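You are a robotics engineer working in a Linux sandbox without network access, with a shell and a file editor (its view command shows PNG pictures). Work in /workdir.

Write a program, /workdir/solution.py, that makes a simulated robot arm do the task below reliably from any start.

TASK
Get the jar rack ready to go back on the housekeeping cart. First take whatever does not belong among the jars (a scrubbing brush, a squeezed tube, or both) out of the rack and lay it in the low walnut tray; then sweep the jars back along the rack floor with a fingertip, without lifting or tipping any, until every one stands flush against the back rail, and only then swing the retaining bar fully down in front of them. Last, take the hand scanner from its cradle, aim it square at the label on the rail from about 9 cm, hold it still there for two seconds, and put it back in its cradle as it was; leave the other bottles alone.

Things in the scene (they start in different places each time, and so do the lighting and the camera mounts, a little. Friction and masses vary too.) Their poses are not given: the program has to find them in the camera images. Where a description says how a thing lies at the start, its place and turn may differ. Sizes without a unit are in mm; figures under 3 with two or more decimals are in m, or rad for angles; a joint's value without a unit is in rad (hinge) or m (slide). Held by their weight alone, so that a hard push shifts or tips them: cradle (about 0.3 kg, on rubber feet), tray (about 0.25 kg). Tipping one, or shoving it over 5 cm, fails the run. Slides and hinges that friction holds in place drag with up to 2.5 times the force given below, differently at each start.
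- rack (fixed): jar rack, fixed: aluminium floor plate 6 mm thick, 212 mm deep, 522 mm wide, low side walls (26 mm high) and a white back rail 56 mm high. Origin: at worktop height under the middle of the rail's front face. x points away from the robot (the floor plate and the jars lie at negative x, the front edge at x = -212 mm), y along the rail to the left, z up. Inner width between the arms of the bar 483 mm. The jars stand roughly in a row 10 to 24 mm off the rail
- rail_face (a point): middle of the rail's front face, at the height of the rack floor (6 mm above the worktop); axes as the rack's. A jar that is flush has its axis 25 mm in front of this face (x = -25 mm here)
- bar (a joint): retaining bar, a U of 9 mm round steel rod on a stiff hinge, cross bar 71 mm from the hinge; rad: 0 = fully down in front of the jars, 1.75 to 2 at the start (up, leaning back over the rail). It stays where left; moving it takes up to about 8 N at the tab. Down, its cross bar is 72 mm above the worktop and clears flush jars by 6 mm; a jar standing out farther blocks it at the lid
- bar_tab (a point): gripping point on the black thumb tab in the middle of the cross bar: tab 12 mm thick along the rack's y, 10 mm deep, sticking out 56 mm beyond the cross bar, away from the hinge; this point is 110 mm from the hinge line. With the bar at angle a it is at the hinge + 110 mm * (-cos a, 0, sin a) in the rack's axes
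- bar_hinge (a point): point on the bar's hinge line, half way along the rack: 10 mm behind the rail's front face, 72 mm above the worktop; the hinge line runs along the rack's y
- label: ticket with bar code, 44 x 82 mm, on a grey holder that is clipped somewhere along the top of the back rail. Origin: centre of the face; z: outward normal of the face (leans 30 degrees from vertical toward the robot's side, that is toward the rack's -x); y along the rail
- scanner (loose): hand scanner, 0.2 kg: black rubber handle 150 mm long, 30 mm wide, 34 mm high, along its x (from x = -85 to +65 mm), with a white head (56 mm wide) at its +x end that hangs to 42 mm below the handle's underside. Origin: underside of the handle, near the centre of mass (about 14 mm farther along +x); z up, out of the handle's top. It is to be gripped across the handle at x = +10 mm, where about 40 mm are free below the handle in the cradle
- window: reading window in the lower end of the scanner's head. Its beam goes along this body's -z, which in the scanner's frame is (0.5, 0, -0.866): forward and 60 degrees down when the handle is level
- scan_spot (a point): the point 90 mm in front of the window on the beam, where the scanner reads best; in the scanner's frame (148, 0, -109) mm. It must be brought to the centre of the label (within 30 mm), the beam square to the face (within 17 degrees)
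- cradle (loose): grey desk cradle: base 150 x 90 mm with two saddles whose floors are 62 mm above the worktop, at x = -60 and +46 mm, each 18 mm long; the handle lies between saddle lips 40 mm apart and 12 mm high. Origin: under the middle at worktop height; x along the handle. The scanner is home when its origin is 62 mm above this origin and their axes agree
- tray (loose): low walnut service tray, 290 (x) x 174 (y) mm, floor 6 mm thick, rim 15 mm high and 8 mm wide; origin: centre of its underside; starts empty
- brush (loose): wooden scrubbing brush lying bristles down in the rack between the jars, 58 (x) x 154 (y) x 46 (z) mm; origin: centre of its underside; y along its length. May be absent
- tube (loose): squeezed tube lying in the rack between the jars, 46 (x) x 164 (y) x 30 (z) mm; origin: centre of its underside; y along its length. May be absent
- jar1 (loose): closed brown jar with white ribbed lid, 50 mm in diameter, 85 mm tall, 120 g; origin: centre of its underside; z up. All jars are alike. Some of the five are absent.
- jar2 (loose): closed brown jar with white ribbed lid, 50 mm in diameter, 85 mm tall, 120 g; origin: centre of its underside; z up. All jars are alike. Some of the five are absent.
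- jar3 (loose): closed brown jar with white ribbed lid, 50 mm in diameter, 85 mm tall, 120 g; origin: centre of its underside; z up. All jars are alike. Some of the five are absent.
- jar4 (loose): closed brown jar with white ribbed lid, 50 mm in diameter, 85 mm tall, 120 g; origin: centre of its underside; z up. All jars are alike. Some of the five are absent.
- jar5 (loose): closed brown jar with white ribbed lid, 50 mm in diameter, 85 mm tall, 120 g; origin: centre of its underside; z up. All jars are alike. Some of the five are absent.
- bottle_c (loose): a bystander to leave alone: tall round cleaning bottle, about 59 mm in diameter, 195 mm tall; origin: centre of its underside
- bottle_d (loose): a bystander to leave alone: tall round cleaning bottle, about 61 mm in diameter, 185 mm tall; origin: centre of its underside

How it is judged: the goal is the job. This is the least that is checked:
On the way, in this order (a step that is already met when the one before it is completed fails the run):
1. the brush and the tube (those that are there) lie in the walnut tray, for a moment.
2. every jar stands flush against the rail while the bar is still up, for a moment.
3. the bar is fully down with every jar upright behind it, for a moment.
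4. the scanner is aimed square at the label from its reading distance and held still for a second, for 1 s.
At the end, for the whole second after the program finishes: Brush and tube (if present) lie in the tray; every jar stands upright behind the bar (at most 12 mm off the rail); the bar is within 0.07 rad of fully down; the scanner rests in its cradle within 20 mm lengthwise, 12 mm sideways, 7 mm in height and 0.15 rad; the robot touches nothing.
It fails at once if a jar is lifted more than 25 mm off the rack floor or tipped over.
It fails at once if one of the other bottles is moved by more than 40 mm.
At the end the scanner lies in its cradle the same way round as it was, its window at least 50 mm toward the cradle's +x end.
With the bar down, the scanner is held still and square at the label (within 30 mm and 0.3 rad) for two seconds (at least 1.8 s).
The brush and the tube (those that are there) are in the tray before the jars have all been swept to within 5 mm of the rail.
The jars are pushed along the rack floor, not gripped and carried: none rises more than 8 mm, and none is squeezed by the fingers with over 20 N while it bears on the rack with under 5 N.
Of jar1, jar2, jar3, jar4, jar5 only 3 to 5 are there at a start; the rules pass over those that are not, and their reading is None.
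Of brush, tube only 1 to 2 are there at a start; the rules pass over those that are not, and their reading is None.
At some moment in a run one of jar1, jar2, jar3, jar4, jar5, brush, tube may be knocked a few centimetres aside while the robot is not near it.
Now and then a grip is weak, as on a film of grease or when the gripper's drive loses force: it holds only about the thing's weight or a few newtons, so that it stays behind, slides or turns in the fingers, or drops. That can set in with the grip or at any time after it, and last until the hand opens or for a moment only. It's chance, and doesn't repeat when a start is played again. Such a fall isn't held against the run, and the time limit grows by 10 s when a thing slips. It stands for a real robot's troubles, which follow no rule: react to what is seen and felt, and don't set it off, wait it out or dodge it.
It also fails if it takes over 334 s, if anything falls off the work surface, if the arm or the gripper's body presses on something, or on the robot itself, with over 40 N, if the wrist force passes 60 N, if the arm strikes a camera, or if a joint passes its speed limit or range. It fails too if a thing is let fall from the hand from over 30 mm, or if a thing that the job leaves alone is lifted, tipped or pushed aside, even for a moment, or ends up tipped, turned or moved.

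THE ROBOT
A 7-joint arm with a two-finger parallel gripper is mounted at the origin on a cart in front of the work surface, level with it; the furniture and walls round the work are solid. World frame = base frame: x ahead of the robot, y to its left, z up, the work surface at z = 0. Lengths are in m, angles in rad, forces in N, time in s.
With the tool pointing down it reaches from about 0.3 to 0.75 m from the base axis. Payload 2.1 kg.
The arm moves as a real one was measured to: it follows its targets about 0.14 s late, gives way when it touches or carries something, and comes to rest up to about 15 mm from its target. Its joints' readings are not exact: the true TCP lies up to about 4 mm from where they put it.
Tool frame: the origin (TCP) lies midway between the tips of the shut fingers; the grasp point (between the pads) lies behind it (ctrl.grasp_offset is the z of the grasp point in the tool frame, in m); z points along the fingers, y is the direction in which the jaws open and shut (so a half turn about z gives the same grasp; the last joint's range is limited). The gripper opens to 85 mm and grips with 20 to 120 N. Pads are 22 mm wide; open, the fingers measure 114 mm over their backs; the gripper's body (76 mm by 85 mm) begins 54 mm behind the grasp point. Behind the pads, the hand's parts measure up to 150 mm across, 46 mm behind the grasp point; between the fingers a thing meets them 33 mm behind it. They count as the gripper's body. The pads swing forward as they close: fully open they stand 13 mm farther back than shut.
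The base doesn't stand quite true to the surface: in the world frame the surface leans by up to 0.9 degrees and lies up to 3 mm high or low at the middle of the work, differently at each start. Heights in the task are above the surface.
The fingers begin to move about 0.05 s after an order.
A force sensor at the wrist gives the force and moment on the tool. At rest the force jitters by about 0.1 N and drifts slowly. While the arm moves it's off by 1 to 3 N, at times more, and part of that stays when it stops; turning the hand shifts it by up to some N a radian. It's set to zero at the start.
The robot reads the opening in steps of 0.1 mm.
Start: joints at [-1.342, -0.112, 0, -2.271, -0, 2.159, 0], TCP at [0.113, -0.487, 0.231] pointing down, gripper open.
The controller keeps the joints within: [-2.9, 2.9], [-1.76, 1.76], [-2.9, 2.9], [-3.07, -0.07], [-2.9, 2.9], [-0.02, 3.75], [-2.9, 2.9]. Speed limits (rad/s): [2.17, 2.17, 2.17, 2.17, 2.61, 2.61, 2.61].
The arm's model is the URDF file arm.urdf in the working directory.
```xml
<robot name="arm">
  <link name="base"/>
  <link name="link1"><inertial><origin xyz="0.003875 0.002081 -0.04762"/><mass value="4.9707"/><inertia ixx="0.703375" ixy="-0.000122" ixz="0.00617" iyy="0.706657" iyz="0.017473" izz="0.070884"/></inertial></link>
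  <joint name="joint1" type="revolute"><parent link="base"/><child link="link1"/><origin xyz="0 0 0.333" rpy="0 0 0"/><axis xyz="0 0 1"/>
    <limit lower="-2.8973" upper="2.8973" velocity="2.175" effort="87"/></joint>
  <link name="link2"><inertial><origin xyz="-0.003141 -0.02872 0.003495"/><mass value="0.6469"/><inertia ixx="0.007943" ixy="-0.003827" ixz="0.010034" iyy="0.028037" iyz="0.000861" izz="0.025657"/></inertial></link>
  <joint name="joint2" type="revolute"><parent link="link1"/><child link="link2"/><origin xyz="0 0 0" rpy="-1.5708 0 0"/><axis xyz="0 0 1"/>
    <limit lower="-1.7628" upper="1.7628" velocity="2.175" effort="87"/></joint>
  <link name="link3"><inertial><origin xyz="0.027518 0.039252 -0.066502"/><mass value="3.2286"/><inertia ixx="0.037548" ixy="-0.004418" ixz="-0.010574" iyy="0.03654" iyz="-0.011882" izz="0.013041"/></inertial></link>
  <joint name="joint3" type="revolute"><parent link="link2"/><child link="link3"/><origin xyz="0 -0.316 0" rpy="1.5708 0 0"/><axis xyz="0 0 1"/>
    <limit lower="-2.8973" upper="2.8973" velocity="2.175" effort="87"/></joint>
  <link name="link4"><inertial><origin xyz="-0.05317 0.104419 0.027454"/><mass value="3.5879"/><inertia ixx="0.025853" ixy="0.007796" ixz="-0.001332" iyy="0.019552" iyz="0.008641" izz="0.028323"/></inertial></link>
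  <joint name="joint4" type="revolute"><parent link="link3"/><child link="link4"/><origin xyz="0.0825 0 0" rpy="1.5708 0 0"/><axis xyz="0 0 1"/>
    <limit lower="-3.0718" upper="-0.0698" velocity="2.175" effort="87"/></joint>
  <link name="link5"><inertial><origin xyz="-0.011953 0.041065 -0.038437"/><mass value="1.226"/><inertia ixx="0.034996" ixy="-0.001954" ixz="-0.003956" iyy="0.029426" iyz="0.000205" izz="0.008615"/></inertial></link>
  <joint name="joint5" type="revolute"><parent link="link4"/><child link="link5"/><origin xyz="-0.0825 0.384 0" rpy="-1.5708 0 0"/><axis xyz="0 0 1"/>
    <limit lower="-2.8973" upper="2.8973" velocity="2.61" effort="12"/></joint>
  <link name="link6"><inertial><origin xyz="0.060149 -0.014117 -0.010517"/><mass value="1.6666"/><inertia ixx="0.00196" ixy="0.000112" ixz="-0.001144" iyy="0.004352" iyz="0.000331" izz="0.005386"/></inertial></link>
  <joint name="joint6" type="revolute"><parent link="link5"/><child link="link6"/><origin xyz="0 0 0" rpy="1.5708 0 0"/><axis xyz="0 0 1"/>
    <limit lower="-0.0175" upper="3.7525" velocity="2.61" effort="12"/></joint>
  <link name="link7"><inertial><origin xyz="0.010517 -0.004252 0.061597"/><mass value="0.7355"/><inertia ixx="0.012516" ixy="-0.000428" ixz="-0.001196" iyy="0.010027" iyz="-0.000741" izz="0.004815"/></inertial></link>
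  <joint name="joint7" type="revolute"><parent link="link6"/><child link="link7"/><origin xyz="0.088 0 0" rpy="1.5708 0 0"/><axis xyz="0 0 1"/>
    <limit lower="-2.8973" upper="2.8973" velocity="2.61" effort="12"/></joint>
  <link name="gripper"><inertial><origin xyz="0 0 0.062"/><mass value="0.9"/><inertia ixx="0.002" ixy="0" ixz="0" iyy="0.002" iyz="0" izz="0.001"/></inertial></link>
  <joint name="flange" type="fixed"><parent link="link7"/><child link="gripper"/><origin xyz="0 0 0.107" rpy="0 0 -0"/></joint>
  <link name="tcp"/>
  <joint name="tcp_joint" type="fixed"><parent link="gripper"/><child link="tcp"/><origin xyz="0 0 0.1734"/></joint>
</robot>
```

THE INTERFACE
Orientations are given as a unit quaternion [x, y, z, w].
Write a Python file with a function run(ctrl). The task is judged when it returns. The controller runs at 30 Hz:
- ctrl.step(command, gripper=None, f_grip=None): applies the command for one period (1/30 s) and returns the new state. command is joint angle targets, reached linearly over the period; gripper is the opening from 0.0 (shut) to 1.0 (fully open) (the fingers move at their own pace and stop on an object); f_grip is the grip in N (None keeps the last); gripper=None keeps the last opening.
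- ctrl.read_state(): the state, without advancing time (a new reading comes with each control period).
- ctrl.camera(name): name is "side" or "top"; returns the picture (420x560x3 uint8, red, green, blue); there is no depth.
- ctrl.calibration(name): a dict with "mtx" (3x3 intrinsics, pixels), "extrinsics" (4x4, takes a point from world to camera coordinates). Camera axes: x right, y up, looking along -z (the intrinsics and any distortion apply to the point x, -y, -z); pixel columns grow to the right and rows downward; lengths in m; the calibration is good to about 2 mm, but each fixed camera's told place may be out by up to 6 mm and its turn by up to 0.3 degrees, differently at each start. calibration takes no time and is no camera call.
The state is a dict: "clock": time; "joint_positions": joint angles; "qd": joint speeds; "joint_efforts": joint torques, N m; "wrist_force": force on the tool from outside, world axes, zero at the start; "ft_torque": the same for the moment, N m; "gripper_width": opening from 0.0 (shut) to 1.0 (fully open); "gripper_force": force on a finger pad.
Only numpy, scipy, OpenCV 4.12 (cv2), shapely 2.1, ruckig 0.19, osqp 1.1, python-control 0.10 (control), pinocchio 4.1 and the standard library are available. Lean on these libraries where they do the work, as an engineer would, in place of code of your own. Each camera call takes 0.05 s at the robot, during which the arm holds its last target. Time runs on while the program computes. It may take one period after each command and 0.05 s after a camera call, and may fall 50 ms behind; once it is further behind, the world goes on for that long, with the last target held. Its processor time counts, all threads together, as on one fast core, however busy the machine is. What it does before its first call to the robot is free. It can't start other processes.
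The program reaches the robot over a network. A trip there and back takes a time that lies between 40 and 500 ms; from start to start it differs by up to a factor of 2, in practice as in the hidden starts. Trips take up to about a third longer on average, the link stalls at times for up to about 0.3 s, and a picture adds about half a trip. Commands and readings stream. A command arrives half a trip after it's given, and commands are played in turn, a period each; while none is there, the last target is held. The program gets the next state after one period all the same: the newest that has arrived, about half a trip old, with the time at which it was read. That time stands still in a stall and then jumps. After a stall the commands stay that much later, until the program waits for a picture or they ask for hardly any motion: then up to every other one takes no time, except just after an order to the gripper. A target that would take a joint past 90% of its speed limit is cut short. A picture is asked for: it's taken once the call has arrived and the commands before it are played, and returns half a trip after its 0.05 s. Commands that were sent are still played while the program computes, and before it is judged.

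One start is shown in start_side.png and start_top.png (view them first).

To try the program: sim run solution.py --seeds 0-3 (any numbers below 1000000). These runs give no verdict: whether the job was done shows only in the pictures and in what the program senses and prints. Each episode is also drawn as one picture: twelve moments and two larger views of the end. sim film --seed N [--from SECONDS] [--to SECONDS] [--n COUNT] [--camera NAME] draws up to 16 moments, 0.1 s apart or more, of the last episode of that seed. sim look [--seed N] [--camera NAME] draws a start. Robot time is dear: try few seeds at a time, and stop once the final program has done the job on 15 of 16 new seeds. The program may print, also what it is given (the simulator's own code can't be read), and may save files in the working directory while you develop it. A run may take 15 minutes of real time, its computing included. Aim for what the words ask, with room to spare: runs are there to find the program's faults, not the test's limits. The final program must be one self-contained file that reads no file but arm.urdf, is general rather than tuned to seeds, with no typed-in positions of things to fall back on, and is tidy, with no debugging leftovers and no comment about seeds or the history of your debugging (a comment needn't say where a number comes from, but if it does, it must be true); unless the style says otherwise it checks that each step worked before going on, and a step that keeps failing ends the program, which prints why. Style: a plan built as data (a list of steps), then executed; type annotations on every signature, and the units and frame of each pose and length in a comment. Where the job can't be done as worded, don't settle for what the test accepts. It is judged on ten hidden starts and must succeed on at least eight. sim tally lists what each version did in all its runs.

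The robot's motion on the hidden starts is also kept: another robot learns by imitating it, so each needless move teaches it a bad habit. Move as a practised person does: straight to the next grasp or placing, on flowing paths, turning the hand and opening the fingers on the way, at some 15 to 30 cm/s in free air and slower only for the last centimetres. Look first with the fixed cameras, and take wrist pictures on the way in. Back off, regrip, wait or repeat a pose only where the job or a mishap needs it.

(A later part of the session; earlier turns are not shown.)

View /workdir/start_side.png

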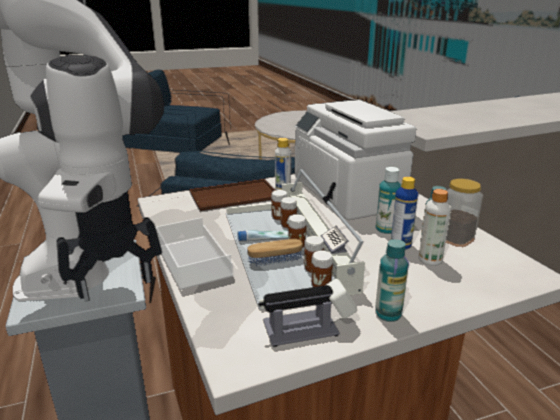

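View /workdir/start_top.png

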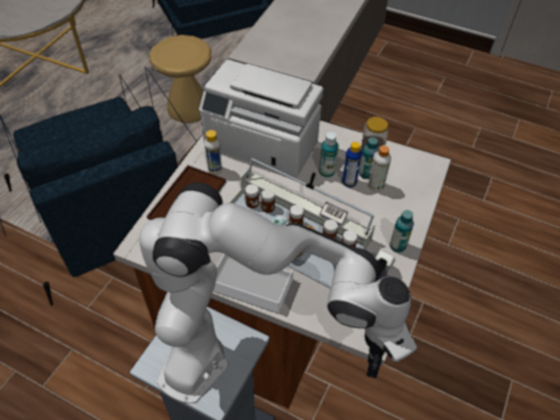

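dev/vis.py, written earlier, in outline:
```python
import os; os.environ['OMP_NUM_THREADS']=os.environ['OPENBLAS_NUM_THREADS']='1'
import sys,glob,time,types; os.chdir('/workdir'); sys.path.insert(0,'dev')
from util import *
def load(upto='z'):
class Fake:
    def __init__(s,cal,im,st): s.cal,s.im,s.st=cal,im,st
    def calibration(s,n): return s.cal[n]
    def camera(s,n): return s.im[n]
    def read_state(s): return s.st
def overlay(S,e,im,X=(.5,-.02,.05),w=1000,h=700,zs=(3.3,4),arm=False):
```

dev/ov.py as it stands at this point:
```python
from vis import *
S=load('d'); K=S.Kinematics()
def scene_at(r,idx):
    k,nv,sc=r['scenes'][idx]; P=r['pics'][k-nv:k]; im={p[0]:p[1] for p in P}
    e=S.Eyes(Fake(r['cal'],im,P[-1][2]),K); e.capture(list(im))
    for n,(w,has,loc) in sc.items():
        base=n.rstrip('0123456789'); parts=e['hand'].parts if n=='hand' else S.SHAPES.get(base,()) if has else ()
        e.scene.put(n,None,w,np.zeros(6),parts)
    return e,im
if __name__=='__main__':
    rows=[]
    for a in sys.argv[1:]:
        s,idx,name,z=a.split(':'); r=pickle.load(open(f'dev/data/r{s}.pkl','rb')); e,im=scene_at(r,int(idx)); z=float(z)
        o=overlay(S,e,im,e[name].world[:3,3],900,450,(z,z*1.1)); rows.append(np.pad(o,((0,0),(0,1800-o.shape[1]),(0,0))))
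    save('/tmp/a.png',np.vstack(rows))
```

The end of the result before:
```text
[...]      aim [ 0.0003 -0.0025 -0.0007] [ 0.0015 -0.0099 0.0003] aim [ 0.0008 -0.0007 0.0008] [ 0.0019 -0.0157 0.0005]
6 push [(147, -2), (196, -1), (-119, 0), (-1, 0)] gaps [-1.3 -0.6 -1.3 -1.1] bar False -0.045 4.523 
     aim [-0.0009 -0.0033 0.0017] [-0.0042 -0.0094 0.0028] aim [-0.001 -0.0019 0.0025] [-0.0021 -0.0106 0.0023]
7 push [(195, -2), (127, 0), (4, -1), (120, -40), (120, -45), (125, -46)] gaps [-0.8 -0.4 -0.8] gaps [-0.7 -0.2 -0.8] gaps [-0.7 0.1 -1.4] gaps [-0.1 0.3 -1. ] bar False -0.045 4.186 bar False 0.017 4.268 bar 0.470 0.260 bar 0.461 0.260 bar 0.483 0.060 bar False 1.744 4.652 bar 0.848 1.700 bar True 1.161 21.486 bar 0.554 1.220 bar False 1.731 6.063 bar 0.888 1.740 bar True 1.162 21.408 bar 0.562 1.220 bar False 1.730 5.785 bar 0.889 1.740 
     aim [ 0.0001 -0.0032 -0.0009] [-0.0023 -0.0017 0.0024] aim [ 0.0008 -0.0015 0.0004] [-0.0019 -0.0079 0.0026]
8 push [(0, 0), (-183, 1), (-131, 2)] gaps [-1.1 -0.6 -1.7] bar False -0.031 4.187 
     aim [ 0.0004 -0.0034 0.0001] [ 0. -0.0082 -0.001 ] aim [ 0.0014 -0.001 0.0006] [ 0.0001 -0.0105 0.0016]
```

```bash
cd /workdir; python - <<'E'
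import pickle
for s,a in ((7,8),(6,2)): print('\n'.join(x[:330] for x in pickle.load(open(f'/workdir/dev/data/r{s}.pkl','rb'))['text'][a:a+(30 if s==7 else 6)]))
E
sim film --seed 7 --from 34 --to 60 --n 16 --camera side; cd dev; python - <<'E'
from vis import *
S=load('a'); K=S.Kinematics()
for z in (.02,.07,.13):
  for r in (.38,.42,.46,.5,.54,.58):
    o=[]
    for l in (0,.3,.4,.5,.6):
        q=K.solve(S.hand_pose((r,0,z),0,l),np.array([0,.3,0,-2.4,0,2.9,0.]),30); o.append(f'{q[5]:.2f}/{q[3]:.2f}')
    print(z,r,o)
E
```

```text
 22.8 s: take the scanner
 26.2 s: scan the label
        in hand 0.480 0.480 [-0.0161 -0.      0.0038] [ 0.     -0.0015 -0.    ] | aim [ 0.0001 -0.0032 -0.0009] [-0.0023 -0.0017  0.0024] | in hand 0.469 0.469 [-0.016  -0.      0.0039] [-0.     -0.0051 -0.    ] | aim [ 0.0008 -0.0015  0.0004] [-0.0019 -0.0079  0.0026]
 31.3 s: swing the bar down
        check jar0 0.224 0.223 | check jar1 0.391 0.388 | check jar2 0.207 0.197 | gaps [-0.7 -0.2 -0.8] | bar False 0.017 4.268 [-8.9287 -0.2503 12.164 ] 0.011
 34.6 s: put the scanner back
        laid [0.0002 0.0006 0.0141] [ 0.3351  0.9114 -0.2111] 0.040
 38.5 s: look the job over
        check brush 1.014 0.000 | check jar0 0.271 0.284 | check jar1 0.237 0.238 | check jar2 0.230 0.243 | bar 0.470 0.260
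 39.5 s: swing the bar down
 43.3 s: failed: the fingers missed the tab
        check brush 0.594 0.000 | check jar0 0.253 0.252 | check jar1 0.511 0.000 | check jar2 0.214 0.222 | bar 0.461 0.260
 44.3 s: sweep the jars to the rail
 46.8 s: failed: the fingers missed the tab
        check brush 0.595 0.000 | check jar0 0.251 0.255 | check jar1 0.492 0.000 | check jar2 0.214 0.223 | bar 0.483 0.060
 47.6 s: sweep the jars to the rail
        bar False 1.744 4.652 [-3.5764 -0.5424  3.5299] 0.011 | push 0.008 0.120 True -0.040 [-12.5264  -3.6758  20.2217]
 53.8 s: failed: the rail was not felt behind the jar where it should be
        check brush 0.594 0.000 | check jar0 0.316 0.368 | check jar1 0.778 0.000 | check jar2 0.247 0.248 | bar 0.848 1.700
 55.0 s: swing the bar down
        check jar0 0.385 0.381 | check jar1 0.488 0.000 | check jar2 0.179 0.224 | gaps [-0.7  0.1 -1.4] | bar True 1.161 21.486 [34.3509 -0.8234 19.239 ] 0.011
 59.4 s: failed: the tab slipped in the fingers
        check brush 0.594 0.000 | check jar0 0.302 0.301 | check jar1 0.678 0.000 | check jar2 0.210 0.224 | bar 0.554 1.220
 60.1 s: sweep the jars to the rail
        bar False 1.731 6.063 [-5.3824 -1.1457  2.8822] 0.011 | push 0.007 0.120 True -0.045 [-4.7173 -1.9219 11.1451]
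 65.5 s: failed: the rail was not felt behind the jar where it should be
        check brush 0.593 0.000 | check jar0 0.345 0.386 | check jar1 0.763 0.000 | check jar2 0.252 0.246 | bar 0.888 1.740
 66.7 s: swing the bar down
        check jar0 0.400 0.393 | check jar1 0.495 0.000 | check jar2 0.199 0.225 | gaps [-0.1  0.3 -1. ] | bar True 1.162 21.408 [33.8852 -1.2167 18.6958] 0.011
 71.2 s: failed: the tab slipped in the fingers
  0.0 s: lay the tube in the tray
        laid [ 0.0006  0.001  -0.0059] [-2.4346 -2.1316  6.9683] 0.034 | check tube 0.583 0.000 | check brush 1.020 0.000 | check jar0 0.782 0.000 | check jar1 0.771 0.000 | check jar2 0.678 0.000 | check jar3 0.502 0.000
  8.8 s: lay the brush in the tray
        laid [ 0.0003  0.0006 -0.0019] [-0.3437 -0.7028  4.5805] 0.053 | check tube 0.667 0.000 | check brush 0.524 0.000 | jar 0.790 | jar 0.765 | jar 0.726 | jar 0.523 | jar 0.244 | label 0.633 0.040
 16.3 s: sweep the jars to the rail
        push 0.061 0.147 True -0.002 [-5.2702 -0.0748  4.5158] | check jar0 0.846 0.000 | check jar2 0.805 0.000 | check jar3 0.399 0.402 | push 0.015 0.196 True -0.001 [-4.7319 -0.6298  3.6433] | check jar0 0.798 0.000 | check jar2 0.119 0.821 | push 0.029 -0.119 True 0.000 [-5.6286  0.9585  5.8152] | check jar0 0.373 0.363 | p
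picture: /workdir/pics/part_2_7.png
0.02 0.38 ['2.85/-2.79', '3.39/-3.00', '3.60/-3.05', '3.84/-3.07', '4.08/-3.08']
0.02 0.42 ['2.80/-2.66', '3.33/-2.88', '3.53/-2.93', '3.74/-2.97', '3.97/-2.98']
0.02 0.46 ['2.75/-2.53', '3.27/-2.76', '3.46/-2.82', '3.66/-2.86', '3.87/-2.88']
0.02 0.5 ['2.69/-2.40', '3.21/-2.64', '3.39/-2.70', '3.59/-2.74', '3.78/-2.77']
0.02 0.54 ['2.63/-2.26', '3.14/-2.51', '3.32/-2.57', '3.51/-2.62', '3.70/-2.65']
0.02 0.58 ['2.57/-2.11', '3.08/-2.38', '3.26/-2.44', '3.44/-2.50', '3.62/-2.53']
0.07 0.38 ['2.68/-2.79', '3.16/-3.03', '3.36/-3.09', '3.59/-3.14', '3.84/-3.17']
0.07 0.42 ['2.65/-2.66', '3.14/-2.91', '3.33/-2.97', '3.54/-3.02', '3.77/-3.06']
0.07 0.46 ['2.62/-2.53', '3.11/-2.79', '3.29/-2.85', '3.49/-2.91', '3.70/-2.94']
0.07 0.5 ['2.57/-2.40', '3.07/-2.66', '3.25/-2.73', '3.44/-2.78', '3.64/-2.83']
0.07 0.54 ['2.53/-2.26', '3.02/-2.53', '3.20/-2.60', '3.38/-2.66', '3.57/-2.71']
0.07 0.58 ['2.47/-2.11', '2.97/-2.40', '3.14/-2.47', '3.32/-2.53', '3.51/-2.58']
0.13 0.38 ['2.47/-2.76', '2.88/-3.02', '3.05/-3.10', '3.24/-3.17', '3.46/-3.23']
0.13 0.42 ['2.47/-2.64', '2.90/-2.90', '3.07/-2.98', '3.26/-3.05', '3.47/-3.11']
0.13 0.46 ['2.45/-2.51', '2.90/-2.78', '3.07/-2.86', '3.26/-2.93', '3.46/-2.98']
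0.13 0.5 ['2.42/-2.38', '2.88/-2.66', '3.05/-2.73', '3.23/-2.80', '3.43/-2.86']
0.13 0.54 ['2.39/-2.24', '2.86/-2.53', '3.03/-2.61', '3.20/-2.68', '3.39/-2.74']
0.13 0.58 ['2.34/-2.09', '2.82/-2.39', '2.99/-2.47', '3.16/-2.55', '3.35/-2.61']
```

View /workdir/pics/part_2_7.png

```bash
cd /workdir/dev; python - <<'E'
from vis import *
S=load('a')
for s in (6,8,3):
  r=pickle.load(open(f'dev/data/r{s}.pkl','rb'))
  for i,(k,nv,sc) in enumerate(r['scenes']):
    if i in(1,2,3,len(r['scenes'])-1): print(s,i,*[f"{n}{(sc[n][0][:3,3]*1e3).round(1)}" for n in ('rack','tray') if n in sc and sc[n][1]],*[f"{n}{(sc[n][2][:2,3]*1e3).round(0)} {S.heading(sc[n][2]):.2f}" for n in ('tube','brush') if n in sc and sc[n][1]])
E
python ov.py 6:1:tray:6 6:2:tray:6 6:3:tray:6 6:-1:tray:6
```

View /tmp/a.png

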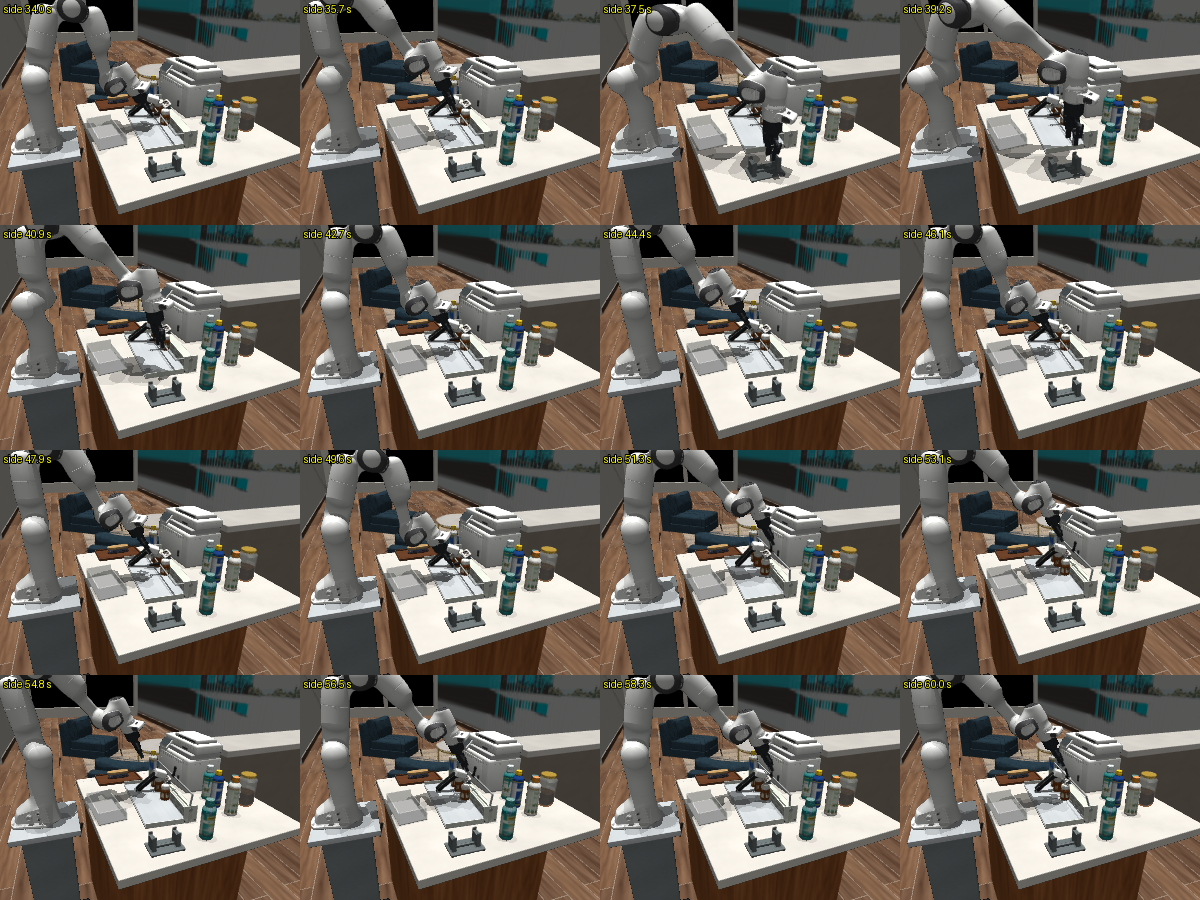

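```text
6 1 rack[623.  -23.4  -2. ] tray[417.1 363.6  -1.1] tube[-124.  -64.] -0.00 brush[-126.   67.] -0.01
6 2 rack[620.6 -23.6  -2.4] tray[414.1 363.   -1.2] tube[  5. -32.] -0.07 brush[-126.   68.] -0.01
6 3 rack[620.1 -23.7  -2.6] tray[413.3 362.3  -0.8] tube[  5. -33.] -0.09 brush[41. 50.] 0.01
6 13 rack[617.9 -26.6  -2.8] tray[410.6 358.   -1. ] tube[  5. -32.] -0.09 brush[42. 51.] 0.01
8 1 rack[650.6 -47.   -2.9] tray[486.8 343.5  -2.9] tube[-121.   64.] -0.01 brush[-127.  -67.] 0.01
8 2 rack[648.6 -46.4  -3.1] tray[484.1 344.1  -3.2] tube[  1. -40.] 0.01 brush[-127.  -65.] -0.02
8 3 rack[648.1 -46.4  -3.3] tray[483.4 344.3  -3.4] tube[  1. -38.] 0.01 brush[-19.  39.] 0.02
8 12 rack[646.4 -45.4  -5. ] tray[480.9 344.6  -4.9] tube[  2. -38.] 0.01 brush[-18.  39.] 0.02
3 1 rack[646.7  22.4  -3.7] tray[449.7 412.1  -2.7] tube[-125.  -68.] -0.03 brush[-127.   61.] 0.01
3 2 rack[645.6  23.3  -3.9] tray[447.7 414.7  -3.5] tube[  1. -45.] 0.02 brush[-127.   64.] -0.05
3 3 rack[645.8  24.1  -4.2] tray[446.7 416.4  -4.2] tube[  2. -44.] 0.02 brush[ 0. 30.] 0.00
3 20 rack[645.1  22.7  -5.4] tray[445.2 416.5  -5.5] tube[-5. -8.] -0.32 brush[ 1. 38.] -0.10
```

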